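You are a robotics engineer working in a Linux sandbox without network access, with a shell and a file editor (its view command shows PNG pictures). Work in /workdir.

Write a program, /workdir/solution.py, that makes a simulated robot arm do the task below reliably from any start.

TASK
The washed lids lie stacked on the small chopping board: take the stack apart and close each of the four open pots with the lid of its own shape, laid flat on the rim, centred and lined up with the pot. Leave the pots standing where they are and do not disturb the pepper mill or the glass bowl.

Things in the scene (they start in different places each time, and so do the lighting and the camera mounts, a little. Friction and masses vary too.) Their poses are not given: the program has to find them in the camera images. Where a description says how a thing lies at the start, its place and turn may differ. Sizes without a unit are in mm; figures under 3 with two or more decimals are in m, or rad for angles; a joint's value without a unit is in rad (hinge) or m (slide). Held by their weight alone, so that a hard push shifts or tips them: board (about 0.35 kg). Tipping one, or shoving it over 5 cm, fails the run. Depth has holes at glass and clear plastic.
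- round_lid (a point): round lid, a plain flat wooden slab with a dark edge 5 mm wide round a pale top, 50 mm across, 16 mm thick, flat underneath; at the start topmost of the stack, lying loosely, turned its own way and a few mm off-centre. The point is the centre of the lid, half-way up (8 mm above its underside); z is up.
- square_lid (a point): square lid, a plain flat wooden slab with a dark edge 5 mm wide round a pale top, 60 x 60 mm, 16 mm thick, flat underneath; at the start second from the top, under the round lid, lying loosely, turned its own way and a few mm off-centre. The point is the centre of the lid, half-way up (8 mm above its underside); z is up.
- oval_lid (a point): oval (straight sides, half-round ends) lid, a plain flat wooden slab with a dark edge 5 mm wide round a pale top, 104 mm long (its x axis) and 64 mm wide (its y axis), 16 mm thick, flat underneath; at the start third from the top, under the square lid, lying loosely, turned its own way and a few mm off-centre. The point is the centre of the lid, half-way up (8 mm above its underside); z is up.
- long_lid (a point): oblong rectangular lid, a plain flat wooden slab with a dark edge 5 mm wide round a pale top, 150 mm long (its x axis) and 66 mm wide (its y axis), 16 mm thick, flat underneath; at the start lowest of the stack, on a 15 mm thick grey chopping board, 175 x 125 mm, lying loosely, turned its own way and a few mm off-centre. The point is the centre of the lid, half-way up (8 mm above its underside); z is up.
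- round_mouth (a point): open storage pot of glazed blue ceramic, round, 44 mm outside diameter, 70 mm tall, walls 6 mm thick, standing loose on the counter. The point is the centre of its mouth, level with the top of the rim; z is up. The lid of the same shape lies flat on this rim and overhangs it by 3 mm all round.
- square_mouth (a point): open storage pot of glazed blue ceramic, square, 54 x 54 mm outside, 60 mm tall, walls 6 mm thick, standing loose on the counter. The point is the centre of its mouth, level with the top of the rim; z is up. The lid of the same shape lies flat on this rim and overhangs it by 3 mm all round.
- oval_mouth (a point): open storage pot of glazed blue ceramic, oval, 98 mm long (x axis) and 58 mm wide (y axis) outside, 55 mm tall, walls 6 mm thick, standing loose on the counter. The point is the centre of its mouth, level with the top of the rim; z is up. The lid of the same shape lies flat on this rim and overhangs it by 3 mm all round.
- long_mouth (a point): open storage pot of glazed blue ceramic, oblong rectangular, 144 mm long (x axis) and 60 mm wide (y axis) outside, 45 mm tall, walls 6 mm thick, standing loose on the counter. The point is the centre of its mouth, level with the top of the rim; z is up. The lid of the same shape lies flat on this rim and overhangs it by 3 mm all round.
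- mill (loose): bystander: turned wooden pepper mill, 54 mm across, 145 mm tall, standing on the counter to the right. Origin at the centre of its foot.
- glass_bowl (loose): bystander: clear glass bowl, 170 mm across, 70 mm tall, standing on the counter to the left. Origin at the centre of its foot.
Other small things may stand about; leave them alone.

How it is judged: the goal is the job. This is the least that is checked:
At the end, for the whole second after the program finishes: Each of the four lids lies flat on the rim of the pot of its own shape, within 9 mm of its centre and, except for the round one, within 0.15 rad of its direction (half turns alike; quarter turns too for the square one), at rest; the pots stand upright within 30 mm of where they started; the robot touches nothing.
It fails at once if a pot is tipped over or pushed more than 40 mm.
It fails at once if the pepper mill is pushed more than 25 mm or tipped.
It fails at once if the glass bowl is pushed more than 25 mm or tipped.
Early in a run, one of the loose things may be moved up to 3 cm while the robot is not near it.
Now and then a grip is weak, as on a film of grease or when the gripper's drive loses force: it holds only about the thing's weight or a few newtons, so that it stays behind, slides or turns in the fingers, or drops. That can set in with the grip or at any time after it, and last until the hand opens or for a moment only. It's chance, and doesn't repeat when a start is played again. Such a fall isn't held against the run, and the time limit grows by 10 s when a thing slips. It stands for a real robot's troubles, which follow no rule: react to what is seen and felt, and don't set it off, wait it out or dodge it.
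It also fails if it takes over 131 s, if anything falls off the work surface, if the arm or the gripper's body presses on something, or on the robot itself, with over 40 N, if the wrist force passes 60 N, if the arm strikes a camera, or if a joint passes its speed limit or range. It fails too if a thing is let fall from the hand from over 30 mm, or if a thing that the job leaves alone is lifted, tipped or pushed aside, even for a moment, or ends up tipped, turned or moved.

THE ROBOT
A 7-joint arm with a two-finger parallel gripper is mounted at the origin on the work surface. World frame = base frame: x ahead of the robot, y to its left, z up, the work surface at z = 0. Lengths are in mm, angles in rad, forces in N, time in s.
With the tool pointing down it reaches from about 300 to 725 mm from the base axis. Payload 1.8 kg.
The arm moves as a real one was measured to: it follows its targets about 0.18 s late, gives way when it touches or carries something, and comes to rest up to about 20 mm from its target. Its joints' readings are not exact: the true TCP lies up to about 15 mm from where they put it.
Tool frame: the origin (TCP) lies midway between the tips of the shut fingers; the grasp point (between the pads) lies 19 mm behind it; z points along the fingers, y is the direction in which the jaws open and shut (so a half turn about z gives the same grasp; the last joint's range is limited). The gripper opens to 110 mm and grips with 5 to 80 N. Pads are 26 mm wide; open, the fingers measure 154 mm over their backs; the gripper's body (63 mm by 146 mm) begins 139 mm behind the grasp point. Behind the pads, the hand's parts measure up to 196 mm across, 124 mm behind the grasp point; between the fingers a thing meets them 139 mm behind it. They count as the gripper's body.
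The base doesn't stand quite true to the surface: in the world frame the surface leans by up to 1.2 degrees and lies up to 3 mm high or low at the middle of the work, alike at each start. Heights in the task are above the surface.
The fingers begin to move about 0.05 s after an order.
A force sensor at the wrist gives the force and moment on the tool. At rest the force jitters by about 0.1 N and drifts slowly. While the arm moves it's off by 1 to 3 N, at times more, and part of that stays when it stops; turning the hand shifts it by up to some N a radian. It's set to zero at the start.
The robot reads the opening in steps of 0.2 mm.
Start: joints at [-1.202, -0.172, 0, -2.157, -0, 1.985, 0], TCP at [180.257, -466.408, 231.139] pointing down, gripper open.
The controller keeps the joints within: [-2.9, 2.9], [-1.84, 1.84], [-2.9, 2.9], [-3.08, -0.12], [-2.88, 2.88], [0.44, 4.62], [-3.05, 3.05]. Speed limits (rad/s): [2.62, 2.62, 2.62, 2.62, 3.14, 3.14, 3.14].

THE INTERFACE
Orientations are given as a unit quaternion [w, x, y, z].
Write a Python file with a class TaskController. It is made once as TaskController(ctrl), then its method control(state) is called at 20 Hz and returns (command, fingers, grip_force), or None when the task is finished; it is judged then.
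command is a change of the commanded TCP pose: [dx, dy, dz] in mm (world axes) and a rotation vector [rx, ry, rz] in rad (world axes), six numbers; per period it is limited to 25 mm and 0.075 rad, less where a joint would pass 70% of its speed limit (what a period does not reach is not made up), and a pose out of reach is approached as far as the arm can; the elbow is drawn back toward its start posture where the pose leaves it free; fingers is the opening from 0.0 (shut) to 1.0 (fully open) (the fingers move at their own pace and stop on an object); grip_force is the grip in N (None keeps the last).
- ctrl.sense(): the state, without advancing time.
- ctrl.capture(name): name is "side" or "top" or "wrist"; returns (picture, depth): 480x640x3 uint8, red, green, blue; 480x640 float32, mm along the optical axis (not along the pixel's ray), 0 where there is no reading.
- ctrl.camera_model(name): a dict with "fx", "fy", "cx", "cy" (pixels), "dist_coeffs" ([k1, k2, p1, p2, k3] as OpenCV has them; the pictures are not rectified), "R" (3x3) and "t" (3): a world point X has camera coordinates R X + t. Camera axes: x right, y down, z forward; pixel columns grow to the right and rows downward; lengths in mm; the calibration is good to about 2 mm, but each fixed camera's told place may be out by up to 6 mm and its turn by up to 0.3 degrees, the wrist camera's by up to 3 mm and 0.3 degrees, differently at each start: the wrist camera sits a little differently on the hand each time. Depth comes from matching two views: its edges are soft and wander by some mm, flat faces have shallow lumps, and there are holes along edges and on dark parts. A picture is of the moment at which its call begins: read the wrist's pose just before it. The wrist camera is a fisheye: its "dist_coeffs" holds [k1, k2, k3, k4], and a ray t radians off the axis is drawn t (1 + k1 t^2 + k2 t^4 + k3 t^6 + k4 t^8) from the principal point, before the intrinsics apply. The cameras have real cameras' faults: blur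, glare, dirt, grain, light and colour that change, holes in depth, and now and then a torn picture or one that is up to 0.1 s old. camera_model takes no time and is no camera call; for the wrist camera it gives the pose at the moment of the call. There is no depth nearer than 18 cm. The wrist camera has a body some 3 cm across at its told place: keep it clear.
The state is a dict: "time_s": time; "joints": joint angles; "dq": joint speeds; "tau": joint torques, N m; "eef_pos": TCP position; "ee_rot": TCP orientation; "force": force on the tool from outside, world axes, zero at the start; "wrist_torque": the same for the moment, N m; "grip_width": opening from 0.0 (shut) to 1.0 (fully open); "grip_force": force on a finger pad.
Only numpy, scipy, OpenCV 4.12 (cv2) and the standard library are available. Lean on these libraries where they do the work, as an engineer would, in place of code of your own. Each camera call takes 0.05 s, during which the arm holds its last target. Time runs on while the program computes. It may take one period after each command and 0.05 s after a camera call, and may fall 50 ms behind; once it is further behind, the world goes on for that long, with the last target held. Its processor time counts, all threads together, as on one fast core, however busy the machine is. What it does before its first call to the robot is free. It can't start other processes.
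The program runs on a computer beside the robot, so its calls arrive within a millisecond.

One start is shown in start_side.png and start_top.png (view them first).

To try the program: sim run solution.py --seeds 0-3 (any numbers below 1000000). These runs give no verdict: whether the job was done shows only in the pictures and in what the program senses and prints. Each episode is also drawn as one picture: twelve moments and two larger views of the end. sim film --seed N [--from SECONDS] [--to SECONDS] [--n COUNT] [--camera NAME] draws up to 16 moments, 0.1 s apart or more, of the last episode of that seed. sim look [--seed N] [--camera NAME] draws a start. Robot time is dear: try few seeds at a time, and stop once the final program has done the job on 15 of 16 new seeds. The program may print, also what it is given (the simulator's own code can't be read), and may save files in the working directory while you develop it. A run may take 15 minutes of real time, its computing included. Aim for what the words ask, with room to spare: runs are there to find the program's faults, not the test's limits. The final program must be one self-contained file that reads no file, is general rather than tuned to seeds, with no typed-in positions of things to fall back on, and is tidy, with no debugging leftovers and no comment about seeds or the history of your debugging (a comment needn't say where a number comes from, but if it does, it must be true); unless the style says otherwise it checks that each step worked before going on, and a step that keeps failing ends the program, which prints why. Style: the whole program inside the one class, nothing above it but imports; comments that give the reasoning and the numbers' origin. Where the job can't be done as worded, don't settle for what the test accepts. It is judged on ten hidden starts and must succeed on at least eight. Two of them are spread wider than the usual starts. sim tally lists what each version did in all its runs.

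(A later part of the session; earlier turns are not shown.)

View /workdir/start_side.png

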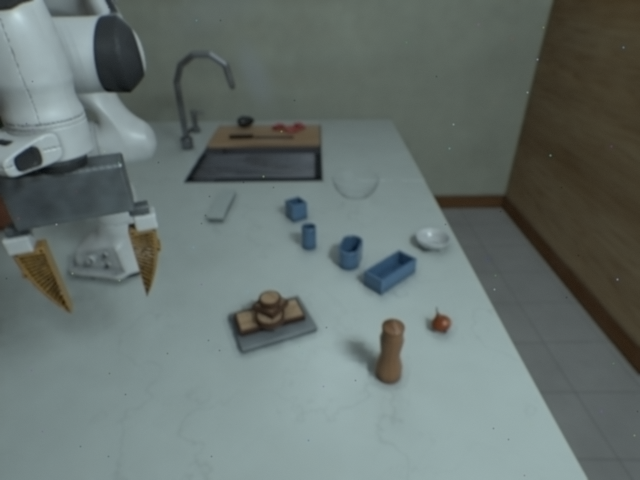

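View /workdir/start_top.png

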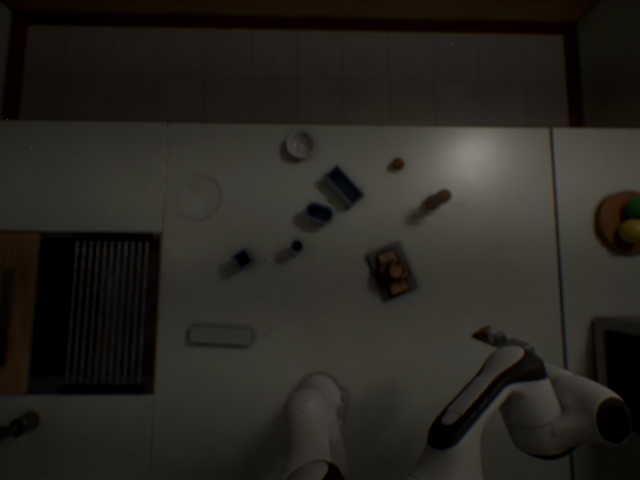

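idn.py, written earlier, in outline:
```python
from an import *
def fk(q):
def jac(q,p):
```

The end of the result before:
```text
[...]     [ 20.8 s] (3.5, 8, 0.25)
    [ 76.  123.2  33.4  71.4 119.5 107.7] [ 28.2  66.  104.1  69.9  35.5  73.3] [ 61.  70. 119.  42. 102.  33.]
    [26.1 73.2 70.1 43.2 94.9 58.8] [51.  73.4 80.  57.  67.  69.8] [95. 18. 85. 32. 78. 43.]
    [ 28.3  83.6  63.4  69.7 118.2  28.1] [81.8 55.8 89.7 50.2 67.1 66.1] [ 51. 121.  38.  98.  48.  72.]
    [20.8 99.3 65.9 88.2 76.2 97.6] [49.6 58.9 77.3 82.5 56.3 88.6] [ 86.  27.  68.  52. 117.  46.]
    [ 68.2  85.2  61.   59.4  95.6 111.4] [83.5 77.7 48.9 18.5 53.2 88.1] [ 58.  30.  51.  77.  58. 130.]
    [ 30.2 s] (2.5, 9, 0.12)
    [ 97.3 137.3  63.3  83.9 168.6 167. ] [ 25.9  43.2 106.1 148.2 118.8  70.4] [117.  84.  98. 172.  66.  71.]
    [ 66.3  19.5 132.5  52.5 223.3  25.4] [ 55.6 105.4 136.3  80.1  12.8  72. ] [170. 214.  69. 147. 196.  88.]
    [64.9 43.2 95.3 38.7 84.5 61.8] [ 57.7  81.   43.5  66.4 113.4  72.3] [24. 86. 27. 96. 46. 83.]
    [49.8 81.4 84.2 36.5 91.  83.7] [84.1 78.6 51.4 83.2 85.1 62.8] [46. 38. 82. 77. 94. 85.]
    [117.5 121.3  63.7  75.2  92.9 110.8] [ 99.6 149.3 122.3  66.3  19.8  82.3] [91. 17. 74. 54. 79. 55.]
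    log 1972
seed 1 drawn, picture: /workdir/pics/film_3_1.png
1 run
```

```bash
cd /workdir; python3 an.py 1972 t 0 5 | cut -c1-110; cat > idn3.py <<'E'
from idn import *
for n in ('1972','5234'):
  o=data(n);np.save('o%s.npy'%n,o)
  tt,q,qc,dq=o[:,0],o[:,1:8],o[:,8:15],o[:,15:22]
  if n=='1972':
    im=np.full((7*220,1600,3),255,'u1');k=tt<8
    for j in range(7):
        y0=110+220*j;m=q[k,j].mean();sc=100/abs(qc[k,j]-m).max()
        for v,col in ((qc[:,j],(0,0,255)),(q[:,j],(255,0,0))):
            cv2.polylines(im,[np.c_[(tt[k])*200,y0-(v[k]-m)*sc].astype('i4')],False,col)
    cv2.imwrite('a.png',im)
    for j in range(7):
      for d in (0,1,2,3,4):
            e=np.roll(qc[:,j],d)-q[:,j];A=np.c_[dq[:,j],np.tanh(dq[:,j]/.01),np.gradient(dq[:,j],tt),np.ones(len(e))];mv=(abs(dq[:,j])>.02)&(tt>.3)&(tt<20)
            cc=np.linalg.lstsq(A[mv],e[mv],rcond=None)[0];print(j+1,d,cc.round(4),(e-A@cc)[mv].std().round(4))
E
python3 idn3.py
```

View /workdir/a.png

```text
0.00 [ 180.3 -464.6  230.2] [-0.5 -0.6 -0.1] [ 0.  0. -2.] [0. 0. 0.] 110.0 0.0 move
0.10 [ 181.6 -462.7  230.3] [-1.8 -2.5 -0.2] [-0.  0. -8.] [ 0.2 -0.   0.1] 110.0 0.0 move
0.15 [ 183.9 -459.6  230.6] [-4.1 -5.6 -0.4] [ -0.   0. -18.] [0.1 0.  0. ] 110.0 0.0 move
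0.20 [ 187.1 -455.3  230.9] [-7.3 -9.9 -0.8] [  0.   0. -33.] [-0.  -0.1 -0.1] 110.0 0.0 move
0.25 [ 191.2 -449.8  231.4] [-11.3 -15.3  -1.3] [  0.   0. -50.] [-0.2 -0.1 -0.2] 110.0 0.0 move
0.30 [ 196.1 -443.2  231.9] [-15.6 -21.5  -2.1] [  1.   0. -71.] [-1.  -0.4  0.3] 110.0 0.0 move
0.35 [ 201.8 -435.5  232.5] [-19.5 -27.9  -3.2] [  2.   1. -90.] [-1.7 -1.2  0.6] 110.0 0.0 move
0.40 [ 208.3 -426.7  233.3] [-22.3 -33.5  -4.6] [   3.    2. -101.] [-1.6 -2.1  0.7] 110.0 0.0 move
0.45 [ 215.5 -417.   234.1] [-23.4 -37.6  -6. ] [   4.    4. -105.] [-2.2 -2.1 -0.3] 110.0 0.0 move
0.50 [ 223.4 -406.3  234.9] [-23.1 -40.   -6.7] [   3.    6. -108.] [-0.8 -0.5  0. ] 110.0 0.0 move
0.55 [ 231.9 -394.8  235.9] [-22.1 -41.1  -6.4] [   1.    6. -118.] [1.1 0.6 0.1] 110.0 0.0 move
0.60 [ 241.  -382.5  236.9] [-22.2 -41.5  -5. ] [  -1.    5. -134.] [ 1.7  0.4 -0.5] 110.0 0.0 move
0.65 [ 250.6 -369.5  237.9] [-24.9 -42.3  -2.9] [  -2.    3. -151.] [ 2.   0.8 -1.2] 110.0 0.0 move
0.70 [ 260.6 -356.   239.1] [-30.5 -44.3  -0.9] [  -4.    3. -158.] [ 1.3  1.  -0.5] 110.0 0.0 move
0.75 [ 271.  -341.9  240.2] [-37.2 -47.7   0.1] [  -4.    2. -155.] [-0.8  1.  -0.8] 110.0 0.0 move
0.80 [ 281.7 -327.4  241.4] [-42.  -51.7  -0.4] [  -4.   -0. -150.] [-2.7 -1.3  1.4] 110.0 0.0 move
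0.85 [ 292.7 -312.7  242.6] [-43.2 -54.5  -2.4] [  -1.   -3. -155.] [-3.6 -1.4  0. ] 110.0 0.0 move
0.90 [ 303.7 -297.7  243.8] [-40.9 -55.6  -5.2] [   3.   -4. -170.] [-2.4 -0.8 -0.1] 110.0 0.0 move
0.95 [ 314.9 -282.6  245.1] [-35.9 -55.2  -7.9] [   6.   -3. -178.] [-0.7 -1.7 -0.7] 110.0 0.0 move
1.00 [ 326.1 -267.5  246.3] [-30.1 -52.9  -9.6] [   7.    2. -177.] [ 1.  -2.5 -0.1] 110.0 0.0 move
1.05 [ 337.1 -252.6  247.5] [-25.9 -48.1  -9.2] [   5.    9. -171.] [ 1.6 -0.8 -0.1] 110.0 0.0 move
1.10 [ 348.1 -237.8  248.7] [-25.2 -42.6  -6.6] [   2.   14. -157.] [ 2.7  1.8 -1.3] 110.0 0.0 move
1.15 [ 358.8 -223.3  249.9] [-28.3 -39.   -2.5] [  -2.   12. -146.] [ 2.2  2.6 -1.8] 110.0 0.0 move
1.20 [ 369.2 -209.3  251.1] [-33.5 -39.3   1.6] [  -7.    1. -144.] [1.9 3.  0.6] 110.0 0.0 move
1.25 [ 379.2 -195.7  252.2] [-39.5 -42.3   4.3] [  -8.  -13. -154.] [-1.1  2.2  1.9] 110.0 0.0 move
1.30 [ 388.8 -182.7  253.2] [-44.8 -46.4   4.7] [  -7.  -19. -163.] [-3.8  0.7  3. ] 110.0 0.0 move
1.35 [ 397.9 -170.4  254.2] [-47.6 -49.9   2.5] [  -7.  -15. -163.] [-3.3 -1.5  2.3] 110.0 0.0 move
1.40 [ 406.4 -158.9  255.2] [-46.8 -50.   -1.7] [  -6.   -5. -152.] [-1.8 -1.1  0.1] 110.0 0.0 move
1.45 [ 414.3 -148.3  256.1] [-41.9 -46.1  -6.6] [  -4.    7. -129.] [ 0.4 -0.2 -0.9] 110.0 0.0 move
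1.50 [ 421.5 -138.5  256.8] [-33.1 -39.1 -11. ] [ -3.  13. -98.] [ 0.2 -1.  -1.4] 110.0 0.0 move
1.55 [ 428.  -129.7  257.6] [-21.5 -29.2 -13.5] [ -2.   9. -74.] [ 1.9  0.8 -2. ] 110.0 0.0 move
1.60 [ 433.7 -122.   258.2] [-10.8 -17.4 -12.8] [  2.  -1. -60.] [ 3.2  4.2 -4.5] 110.0 0.0 move
1.65 [ 438.6 -115.4  258.7] [-4.5 -7.4 -8.2] [  3.  -9. -59.] [ 4.3  6.3 -2.3] 110.0 0.0 move
1.70 [ 442.7 -109.9  259.2] [-5.3 -2.2 -1.3] [  2.  -9. -56.] [ 2.4  4.8 -0.2] 110.0 0.0 move
1.75 [ 445.9 -105.6  259.5] [-10.6  -2.8   5.1] [ -2.  -1. -52.] [0.1 4.7 1.6] 110.0 0.0 move
1.80 [ 448.2 -102.5  259.8] [-14.7  -8.    8.9] [ -9.   3. -33.] [-1.9  2.5  3.8] 110.0 0.0 move
1.85 [ 449.5 -100.6  259.9] [-14.4 -12.2   8.8] [-11.  -1. -12.] [-2.1  0.4  3. ] 110.0 0.0 move
1.90 [ 450. -100.  260.] [ -8.9 -13.4   5.9] [-10. -10.   8.] [-1.2 -1.6  3.2] 110.0 0.0 move
1.95 [450.7 -99.1 260. ] [ -1.3 -10.8   0.6] [ -6. -18.  14.] [ 0.2 -2.5  0.2] 110.0 0.0 move
2.00 [452.8 -96.4 260. ] [ 3.5 -4.2 -5.4] [  1. -13.   8.] [-0.4 -2.7 -1.9] 110.0 0.0 move
2.05 [456.2 -91.9 260. ] [ 4.7  5.5 -9.7] [10.  3. -7.] [ 2.1  0.4 -2.1] 110.0 0.0 move
2.10 [460.9 -85.7 260. ] [  0.8  13.2 -10.4] [ 17.  22. -16.] [ 2.9  5.  -3.2] 110.0 0.0 move
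2.15 [466.8 -77.9 260. ] [-4.8 11.7 -7.2] [ 14.  27. -25.] [ 2.2  7.8 -2.5] 110.0 0.0 move
2.20 [473.9 -68.6 260. ] [-10.8  -1.7  -1. ] [  3.  13. -51.] [ 2.6  7.8 -2.7] 110.0 0.0 move
2.25 [482.  -57.9 260. ] [-17.1 -24.4   6.8] [-10. -12. -92.] [1.7 2.9 0.3] 110.0 0.0 move
2.30 [491. -46. 260.] [-24.7 -49.2  13.3] [ -13.  -34. -136.] [ 0.1 -1.7  4. ] 110.0 0.0 move
2.35 [500.9 -33.1 260. ] [-34.8 -69.9  15.4] [  -9.  -40. -168.] [-1.8 -3.8  3.6] 110.0 0.0 move
2.40 [511.3 -19.3 260. ] [-45.1 -84.4  13.3] [  -4.  -33. -187.] [-2.4 -6.2  3.3] 110.0 0.0 move
2.45 [522.3  -4.9 260. ] [-54.4 -90.4   8.1] [   4.  -15. -194.] [-3.  -6.6  1.6] 110.0 0.0 move
2.50 [533.5   9.9 260. ] [-60.6 -89.5   1.5] [   9.    6. -190.] [-1.2 -3.3  0.4] 110.0 0.0 move
2.55 [545.  25. 260.] [-62.7 -84.   -5. ] [   6.   21. -178.] [-0.4 -2.3 -1.6] 110.0 0.0 move
2.60 [556.5  40.1 260. ] [-62.  -75.6 -10.7] [  -3.   26. -161.] [-0.3  0.1 -0.2] 110.0 0.0 move
2.65 [567.7  54.9 260. ] [-57.5 -65.1 -14.8] [ -12.   12. -142.] [ 2.2  1.5 -0.4] 110.0 0.0 move
2.70 [578.7  69.3 260. ] [-52.4 -52.6 -16.3] [ -12.  -10. -129.] [ 1.7  1.3 -1. ] 110.0 0.0 move
2.75 [589.1  83.1 260. ] [-50.4 -40.5 -14.5] [  -3.  -24. -126.] [-0.4  4.1 -0.2] 110.0 0.0 move
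2.80 [599.  96. 260.] [-50.  -32.6  -9.5] [   6.  -29. -133.] [-0.7  4.2  0.3] 110.0 0.0 move
2.85 [608.  107.9 260. ] [-50.3 -30.6  -2.4] [   8.  -25. -140.] [-0.3  3.7 -0.3] 110.0 0.0 move
2.90 [616.1 118.6 260. ] [-49.6 -34.1   4.8] [  -3.  -17. -143.] [-1.7  2.4  1.7] 110.0 0.0 move
2.95 [623.2 127.9 260. ] [-45.  -39.4   9.8] [ -21.  -13. -137.] [-3.8 -0.4  1.4] 110.0 0.0 move
3.00 [629.1 135.7 260. ] [-33.4 -40.8  12.3] [ -30.  -24. -117.] [-1.8 -0.7  2.7] 110.0 0.0 move
3.05 [633.8 141.9 260. ] [-19.8 -35.2  10.9] [-20. -36. -88.] [ 0.6 -1.6  1.9] 110.0 0.0 move
3.10 [637.2 146.4 260. ] [ -7.7 -24.2   5.5] [  3. -42. -54.] [1.7 0.5 1.7] 110.0 0.0 move
3.15 [639.3 149.1 260. ] [  0.6 -11.6  -2.4] [ 24. -35. -33.] [ 2.3 -1.   1.6] 110.0 0.0 move
3.20 [640. 150. 260.] [  4.6   1.6 -10.6] [ 31. -15. -17.] [ 4.3 -0.3 -2.9] 110.0 0.0 move
3.25 [640. 150. 260.] [  4.6  11.6 -16.3] [13.  9. -3.] [ 2.4  2.4 -4.4] 110.0 0.0 wait
3.30 [640. 150. 260.] [  5.7  17.6 -16.9] [-17.  17.  15.] [ 0.7  3.5 -4.8] 110.0 0.0 wait
3.35 [640. 150. 260.] [ 11.   23.4 -11.9] [-31.  -1.  31.] [-1.6  3.7 -3.9] 110.0 0.0 wait
3.40 [640. 150. 260.] [18.1 28.  -2.4] [-22. -29.  33.] [-0.1  5.2 -1.2] 110.0 0.0 wait
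3.45 [640. 150. 260.] [23.6 29.3  8. ] [  6. -53.  23.] [1.4 6.6 2.9] 110.0 0.0 wait
3.50 [640. 150. 260.] [22.8 23.  15.5] [ 34. -54.   3.] [-0.9  4.2  3.2] 110.0 0.0 wait
3.55 [640. 150. 260.] [17.3  7.5 17.3] [ 40. -39. -16.] [-0.3  0.7  3.7] 110.0 0.0 wait
3.60 [640. 150. 260.] [  9.  -11.2  12.4] [ 23. -13. -27.] [-1.  -5.2  2.2] 110.0 0.0 wait
3.65 [640. 150. 260.] [  1.8 -24.2   2.7] [ -4.  12. -26.] [-1.  -7.5 -0. ] 110.0 0.0 wait
3.70 [640. 150. 260.] [ -0.7 -25.6  -9.1] [-30.  21.  -9.] [-0.9 -7.6 -1.7] 110.0 0.0 wait
3.75 [640. 150. 260.] [  1.7 -11.8 -19.7] [-32.  11.  17.] [ 2.  -2.3 -3.1] 110.0 0.0 wait
3.80 [640. 150. 260.] [  7.3  10.6 -26. ] [-17. -14.  38.] [ 2.3  0.9 -4.4] 110.0 0.0 wait
3.85 [640. 150. 260.] [ 10.4  34.  -25.7] [  9. -33.  38.] [ 2.3  7.  -5.6] 110.0 0.0 wait
3.90 [640. 150. 260.] [  9.   47.9 -19.1] [ 23. -36.  21.] [-1.5  7.3 -4.2] 110.0 0.0 wait
3.95 [640. 150. 260.] [ 4.5 49.  -7.9] [ 18. -24.  -1.] [-1.9  6.2 -4.7] 110.0 0.0 wait
4.00 [640. 150. 260.] [-2.2 38.5  5.9] [ -3.  -1. -12.] [-1.5  5.7 -0.5] 110.0 0.0 wait
4.05 [640. 150. 260.] [-5.2 20.3 19. ] [-32.  13. -14.] [-1.3  3.9  3.6] 110.0 0.0 wait
4.10 [640. 150. 260.] [-2.4  3.1 27.5] [-44.   9.  -7.] [-1.   1.6  4.3] 110.0 0.0 wait
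4.15 [640. 150. 260.] [  4.6 -11.   30.1] [-40.  -6.  -1.] [ 0.  -2.   5.3] 110.0 0.0 wait
4.20 [640. 150. 260.] [ 12.8 -17.3  25.9] [-14. -24.  -3.] [ 0.7 -2.8  4.5] 110.0 0.0 wait
4.25 [640.  150.  258.8] [ 16.1 -18.6  17.2] [ 13. -25. -19.] [ 2.  -5.3  2. ] 110.0 0.0 move
4.30 [640.  150.  255.2] [ 11.8 -17.5   7.6] [ 18.  -1. -26.] [ 3.6 -6.8  0.1] 110.0 0.0 move
4.35 [640.  150.  249.7] [  2.7 -10.4   0.1] [  7.  32. -26.] [ 3.4 -5.7 -1.4] 110.0 0.0 move
4.40 [640.  150.  242.7] [-7.5  0.5 -2. ] [-21.  57.  -9.] [-0.2 -1.3 -4.1] 110.0 0.0 move
4.45 [640. 150. 235.] [-11.8  15.3   4.2] [-43.  54.  13.] [-1.4  2.9 -4.4] 110.0 0.0 move
4.50 [640.  150.  227.3] [-9.5 31.4 17.8] [-47.  27.  28.] [-1.8  8.4 -2.9] 110.0 0.0 move
4.55 [640.  150.  220.3] [-1.7 41.5 35.8] [-34. -15.  31.] [ 0.7 10.2  0.6] 110.0 0.0 move
4.60 [640.  150.  214.8] [ 6.2 40.9 53. ] [ -9. -48.  12.] [0.5 9.4 3.6] 110.0 0.0 move
4.65 [640.  150.  211.2] [ 9.7 26.1 64.4] [  8. -55. -24.] [0.6 4.8 4.9] 110.0 0.0 move
4.70 [640. 150. 210.] [10.3  0.5 66.6] [  7. -41. -54.] [ 1.8 -0.7  4.7] 110.0 0.0 move
4.75 [640. 150. 210.] [  7.5 -27.6  59.5] [ -6. -12. -68.] [ 0.2 -4.4  5.8] 110.0 0.0 wait
4.80 [640. 150. 210.] [  5.1 -48.5  45.6] [-19.  17. -59.] [ 1.2 -6.9  5. ] 110.0 0.0 wait
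4.85 [640. 150. 210.] [  4.9 -58.   26.2] [-25.  34. -34.] [ 1.6 -6.6  2.3] 110.0 0.0 wait
4.90 [640. 150. 210.] [  7.9 -54.7   3.9] [-21.  32. -10.] [ 1.4 -5.  -0.5] 110.0 0.0 wait
4.95 [640. 150. 210.] [ 13.1 -41.6 -17.8] [-11.  10.   6.] [ 1.2 -5.  -3.1] 110.0 0.0 wait
5.00 [640. 150. 210.] [ 15.2 -21.6 -35.4] [ -1. -14.   3.] [ 2.  -3.5 -3.9] 110.0 0.0 wait
[[  1.    0.    0.    0. ]
 [ -0.    1.   -0.   -0. ]
 [ -0.    0.    1.  348.3]
 [  0.    0.    0.    1. ]]
1 0 [0.067  0.0086 0.0204 0.0208] 0.0691
1 1 [0.0996 0.001  0.0178 0.0173] 0.0618
1 2 [ 0.1193 -0.0066  0.0132  0.0145] 0.0594
1 3 [ 0.1184 -0.0129  0.0077  0.0131] 0.059
1 4 [0.0565 0.0021 0.0033 0.0112] 0.0607
2 0 [ 0.2746 -0.047   0.0239  0.0565] 0.296
2 1 [ 0.2796 -0.0426  0.0248  0.0565] 0.283
2 2 [ 0.2755 -0.0376  0.0163  0.0578] 0.2795
2 3 [ 0.2305 -0.0265  0.0029  0.0604] 0.2825
2 4 [ 0.1163  0.0104 -0.0055  0.0529] 0.3294
3 0 [ 0.0827  0.0027  0.0206 -0.0031] 0.0612
3 1 [ 0.1035  0.0045  0.0174 -0.0033] 0.0573
3 2 [ 0.0911  0.0133  0.0134 -0.0085] 0.1098
3 3 [ 0.0699  0.0162  0.0048 -0.0062] 0.0994
3 4 [ 0.0366  0.0129 -0.0028 -0.0063] 0.0996
4 0 [ 0.3544 -0.0989  0.0236  0.0749] 0.6103
4 1 [ 0.3461 -0.0685  0.0233  0.076 ] 0.6011
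4 2 [ 0.3272 -0.0445  0.0091  0.0773] 0.5996
4 3 [ 0.2347 -0.0189 -0.0071  0.077 ] 0.5975
4 4 [ 0.1771 -0.0456 -0.0124  0.0753] 0.5984
5 0 [ 0.1439  0.0052  0.0116 -0.029 ] 0.1727
5 1 [ 0.0698  0.0318  0.007  -0.0266] 0.1712
5 2 [ 0.2513 -0.0117  0.0019 -0.0262] 0.1707
5 3 [ 0.0973  0.0098 -0.0058 -0.0255] 0.172
5 4 [-0.011   0.0154 -0.003  -0.0303] 0.1577
6 0 [ 0.0603 -0.023   0.0191 -0.0456] 0.2987
6 1 [ 0.1296  0.0054  0.0155 -0.0451] 0.292
6 2 [ 0.1593  0.0216  0.0063 -0.0447] 0.2909
6 3 [ 0.1005  0.0379 -0.0032 -0.045 ] 0.2913
6 4 [ 0.1016 -0.0497 -0.0068 -0.0456] 0.2918
7 0 [0.0416 0.0272 0.0192 0.0111] 0.0953
7 1 [0.1018 0.0217 0.0155 0.0093] 0.0804
7 2 [0.1163 0.0251 0.0083 0.0089] 0.0753
7 3 [0.095  0.0225 0.0012 0.0071] 0.0736
7 4 [ 0.0285  0.0257 -0.0035  0.0095] 0.0754
[[  1.   -0.   -0.    0. ]
 [  0.    1.   -0.   -0. ]
 [  0.    0.    1.  348.3]
 [  0.    0.    0.    1. ]]
```

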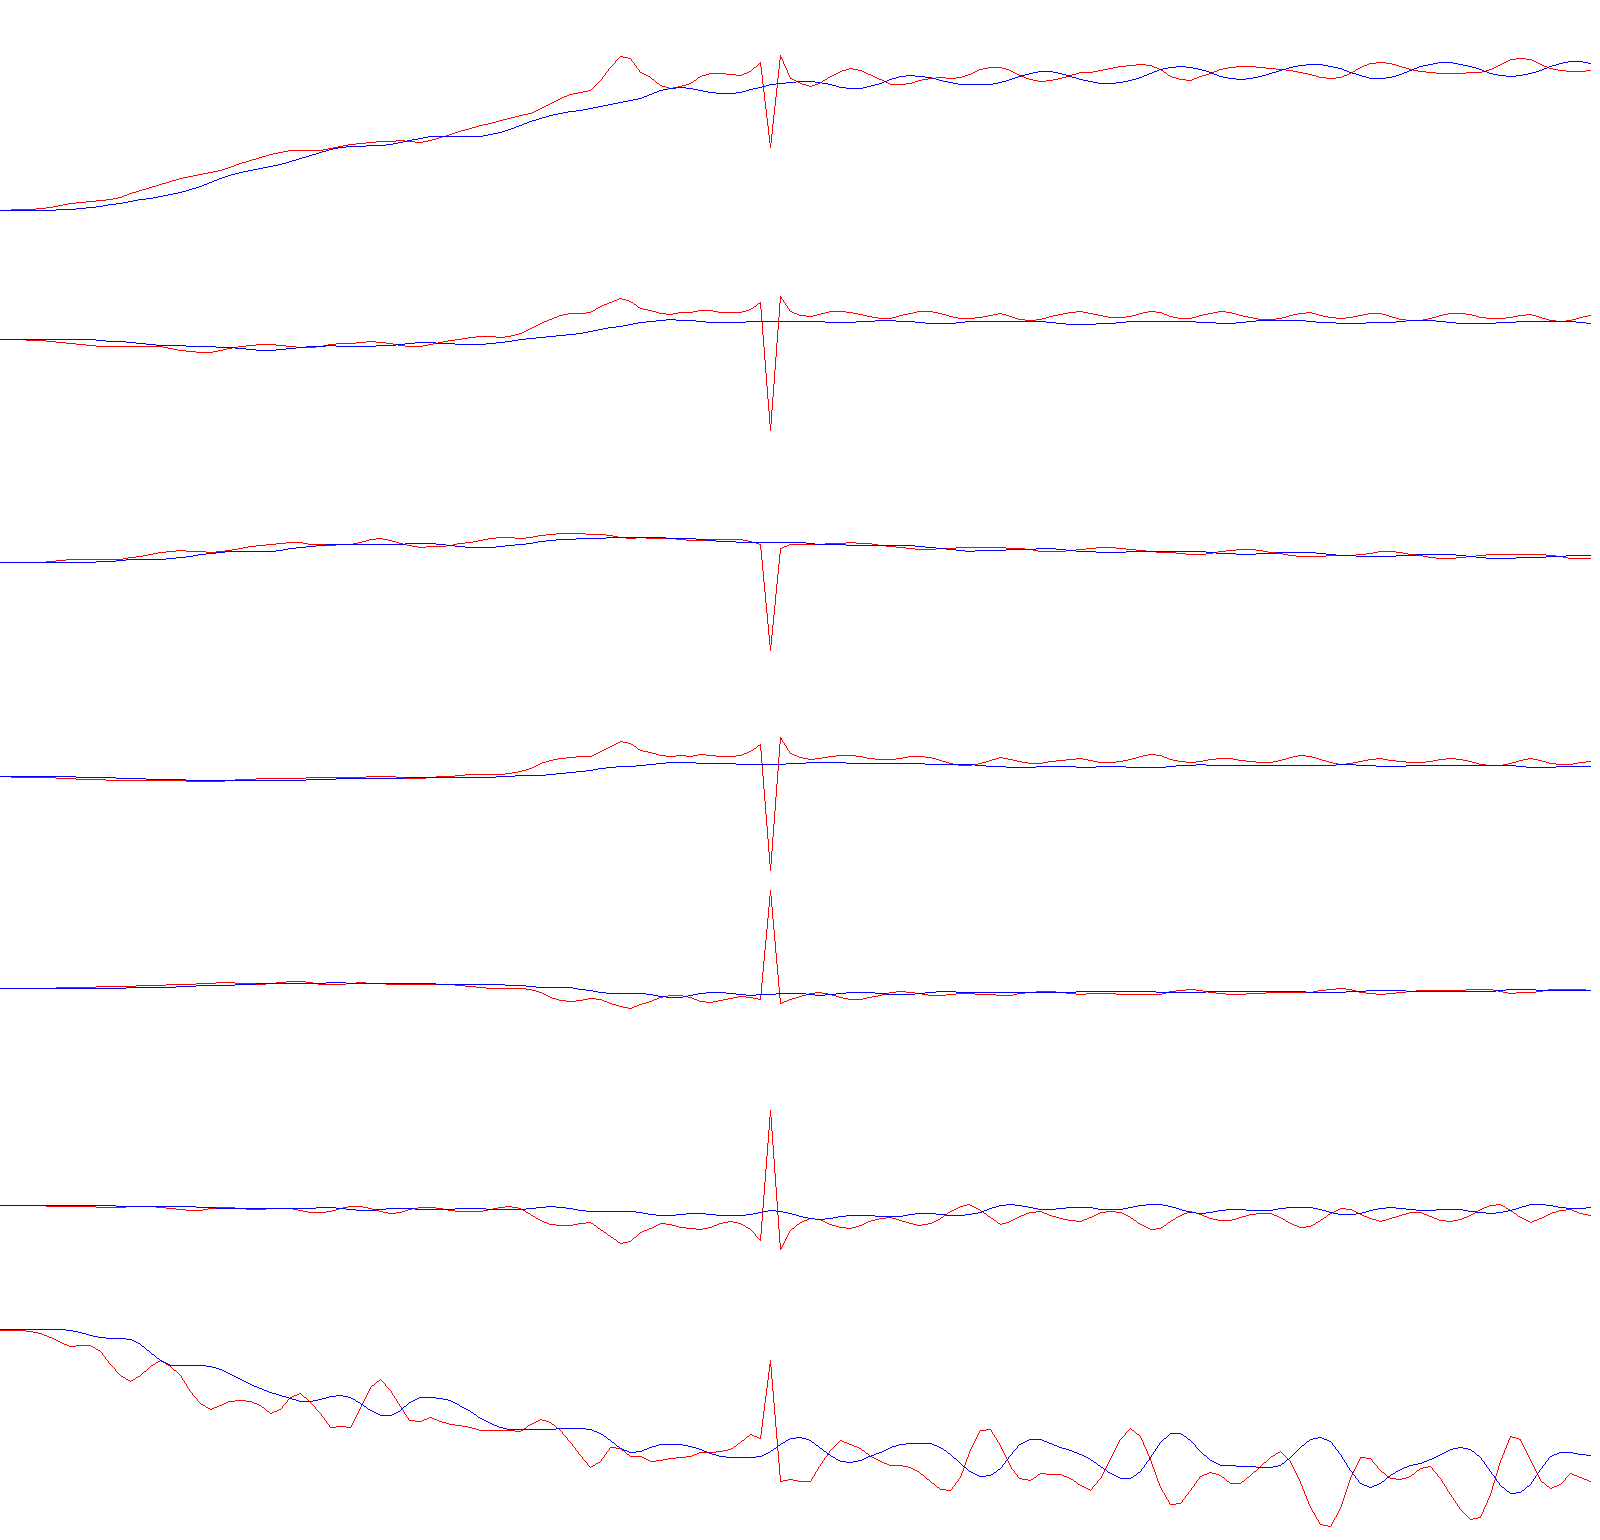

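```bash
cd /workdir; which gcc cc g++; cat > idn4.py <<'E'
from idn import *
def recon(n,k):
    D,c,t=load(n);L=D['log'];X=T.shift(z=348.3)
    q0=np.array([-1.202,-0.172,0,-2.157,0,1.985,0]);q=q0.copy();cmd=fk(q)[-1]@X;out=[]
    for st,ref,r,ph in L[:-1]:
        m=r[0].copy();m[:3]*=min(1,25/(1e-9+np.linalg.norm(m[:3])));m[3:]*=min(1,.075/(1e-9+np.linalg.norm(m[3:])))
        cmd=cmd.copy();cmd[:3,3]+=m[:3];cmd[:3,:3]=Ro.from_rotvec(m[3:]).as_matrix()@cmd[:3,:3]
        for i in range(2):
            P=fk(q)[-1]@X;J=jac(q,P[:3,3]);Ji=np.linalg.pinv(J);q=q+Ji@t.difference(cmd,P)+(i==0)*k*(np.eye(7)-Ji@J)@(q0-q)
        out.append(np.r_[st['time_s'],st['joints'],q,st['dq'],st['tau']])
    return np.array(out)
if __name__=='__main__':
  for k in (.005,.01,.02,.03,.05,.1):
    o=recon('5234',k);np.save('k%g.npy'%k,o)
    tt,q,qc,dq=o[:,0],o[:,1:8],o[:,8:15],o[:,15:22]
    print(k)
    for j in range(7):
        R=[]
        for d in (.05,.075,.1,.125,.15,.175):
            e=np.interp(tt-d,tt,qc[:,j])-q[:,j];A=np.c_[dq[:,j],np.tanh(dq[:,j]/.005),np.gradient(dq[:,j],tt),np.ones(len(e))];mv=(abs(dq[:,j])>.01)
            cc=np.linalg.lstsq(A[mv],e[mv],rcond=None)[0];R.append(((e-A@cc)[mv].std().round(4),d,cc.round(4)))
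        print('  ',j+1,*min(R,key=lambda r:r[0]),[float(r[0]) for r in R])
E
python3 idn4.py
```

```text
0.005
   1 0.1653 0.1 [ 0.8025 -0.1178  0.0569 -0.5336] [0.1654, 0.1654, 0.1653, 0.1653, 0.1654, 0.1654]
   2 0.0472 0.125 [ 0.1889  0.0162  0.0038 -0.0101] [0.0475, 0.0473, 0.0473, 0.0472, 0.0473, 0.0473]
   3 0.1733 0.05 [ 0.1114 -0.0966  0.0071  0.5437] [0.1733, 0.1739, 0.1746, 0.1752, 0.1759, 0.1765]
   4 0.0117 0.15 [0.1591 0.014  0.0031 0.0066] [0.0136, 0.0127, 0.0121, 0.0118, 0.0117, 0.0117]
   5 0.1852 0.175 [-0.381   0.0009 -0.0061  0.0629] [0.1867, 0.1864, 0.1863, 0.1859, 0.1857, 0.1852]
   6 0.0209 0.075 [ 0.171   0.019   0.0097 -0.0224] [0.021, 0.0209, 0.0209, 0.0209, 0.0211, 0.0211]
   7 0.1194 0.175 [ 0.0168  0.0261  0.0159 -0.0396] [0.1212, 0.1208, 0.1205, 0.1201, 0.1198, 0.1194]
0.01
   1 0.1596 0.05 [ 0.8298 -0.1187  0.062  -0.5161] [0.1596, 0.1596, 0.1596, 0.1596, 0.1596, 0.1596]
   2 0.0419 0.1 [ 0.2082  0.0168  0.0095 -0.0114] [0.0422, 0.042, 0.0419, 0.0419, 0.0419, 0.0419]
   3 0.1666 0.05 [ 0.1157 -0.097   0.0064  0.5261] [0.1666, 0.1673, 0.1679, 0.1686, 0.1692, 0.1698]
   4 0.0115 0.15 [0.1586 0.014  0.0032 0.0061] [0.0133, 0.0125, 0.0119, 0.0116, 0.0115, 0.0115]
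   5 0.1736 0.175 [-0.4022  0.0055 -0.0062  0.0632] [0.1749, 0.1747, 0.1745, 0.1742, 0.174, 0.1736]
   6 0.0184 0.075 [ 0.1678  0.0192  0.0099 -0.0206] [0.0185, 0.0184, 0.0184, 0.0184, 0.0185, 0.0186]
   7 0.1135 0.175 [ 0.0178  0.0263  0.015  -0.0395] [0.1153, 0.1149, 0.1146, 0.1142, 0.1139, 0.1135]
0.02
   1 0.1566 0.125 [ 0.7723 -0.1168  0.056  -0.506 ] [0.1568, 0.1567, 0.1567, 0.1566, 0.1566, 0.1566]
   2 0.0384 0.1 [ 0.206   0.017   0.0102 -0.0122] [0.0387, 0.0385, 0.0384, 0.0384, 0.0385, 0.0385]
   3 0.1633 0.05 [ 0.1232 -0.0982  0.0051  0.5155] [0.1633, 0.1639, 0.1646, 0.1652, 0.1659, 0.1665]
   4 0.0113 0.15 [0.1582 0.014  0.0032 0.0058] [0.0132, 0.0124, 0.0118, 0.0115, 0.0113, 0.0113]
   5 0.1653 0.175 [-0.4205  0.0092 -0.0072  0.0625] [0.1666, 0.1664, 0.1663, 0.1659, 0.1657, 0.1653]
   6 0.0168 0.075 [ 0.1663  0.0194  0.0101 -0.0195] [0.0169, 0.0168, 0.0168, 0.0168, 0.0169, 0.0169]
   7 0.1092 0.175 [ 0.0181  0.0265  0.0145 -0.0391] [0.1107, 0.1104, 0.1101, 0.1098, 0.1095, 0.1092]
0.03
   1 0.1562 0.15 [ 0.749  -0.116   0.055  -0.5021] [0.1565, 0.1564, 0.1563, 0.1563, 0.1562, 0.1562]
   2 0.0371 0.1 [ 0.2049  0.0171  0.0106 -0.0124] [0.0374, 0.0372, 0.0371, 0.0371, 0.0372, 0.0372]
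   3 0.1626 0.05 [ 0.1321 -0.0993  0.0042  0.5111] [0.1626, 0.1632, 0.1639, 0.1645, 0.1651, 0.1657]
   4 0.0113 0.15 [0.1581 0.014  0.0033 0.0057] [0.0132, 0.0123, 0.0117, 0.0114, 0.0113, 0.0113]
   5 0.1616 0.175 [-0.4237  0.0106 -0.0081  0.0616] [0.163, 0.1628, 0.1626, 0.1623, 0.1621, 0.1616]
   6 0.0162 0.075 [ 0.1658  0.0195  0.0102 -0.0191] [0.0164, 0.0162, 0.0162, 0.0162, 0.0163, 0.0163]
   7 0.1069 0.175 [ 0.0182  0.0266  0.0143 -0.0385] [0.1083, 0.108, 0.1078, 0.1075, 0.1072, 0.1069]
0.05
   1 0.1568 0.175 [ 0.721  -0.1148  0.0549 -0.4988] [0.1572, 0.1571, 0.157, 0.1569, 0.1569, 0.1568]
   2 0.036 0.1 [ 0.2035  0.0174  0.0111 -0.0124] [0.0363, 0.0361, 0.036, 0.036, 0.036, 0.0361]
   3 0.1626 0.05 [ 0.1466 -0.1006  0.0031  0.5072] [0.1626, 0.1632, 0.1639, 0.1644, 0.165, 0.1656]
   4 0.0112 0.175 [0.1334 0.0139 0.0002 0.0056] [0.0132, 0.0123, 0.0117, 0.0114, 0.0113, 0.0112]
   5 0.1581 0.175 [-0.4182  0.0116 -0.0093  0.0604] [0.1594, 0.1592, 0.1591, 0.1587, 0.1585, 0.1581]
   6 0.0157 0.075 [ 0.1655  0.0195  0.0104 -0.0187] [0.0159, 0.0157, 0.0157, 0.0157, 0.0158, 0.0158]
   7 0.1043 0.175 [ 0.0186  0.0267  0.0141 -0.0376] [0.1056, 0.1053, 0.1051, 0.1048, 0.1046, 0.1043]
0.1
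   1 0.1587 0.175 [ 0.7066 -0.1142  0.0553 -0.4962] [0.1593, 0.1591, 0.159, 0.1589, 0.1588, 0.1587]
   2 0.0351 0.075 [ 0.2197  0.0182  0.0171 -0.0123] [0.0354, 0.0351, 0.0351, 0.0351, 0.0351, 0.0352]
   3 0.1639 0.05 [ 0.1669 -0.1016  0.0024  0.5045] [0.1639, 0.1644, 0.165, 0.1655, 0.1661, 0.1666]
   4 0.0112 0.15 [0.1578 0.0141 0.0034 0.0055] [0.0131, 0.0123, 0.0117, 0.0114, 0.0112, 0.0112]
   5 0.155 0.175 [-0.3986  0.012  -0.0103  0.0594] [0.1563, 0.1561, 0.156, 0.1556, 0.1554, 0.155]
   6 0.0152 0.075 [ 0.1651  0.0195  0.0106 -0.0184] [0.0155, 0.0152, 0.0152, 0.0152, 0.0153, 0.0153]
   7 0.1015 0.175 [ 0.0192  0.0271  0.0139 -0.0366] [0.1025, 0.1023, 0.1021, 0.1019, 0.1017, 0.1015]
which: no gcc in (/usr/local/sbin:/usr/local/bin:/usr/sbin:/usr/bin:/sbin:/bin)
which: no cc in (/usr/local/sbin:/usr/local/bin:/usr/sbin:/usr/bin:/sbin:/bin)
which: no g++ in (/usr/local/sbin:/usr/local/bin:/usr/sbin:/usr/bin:/sbin:/bin)
```

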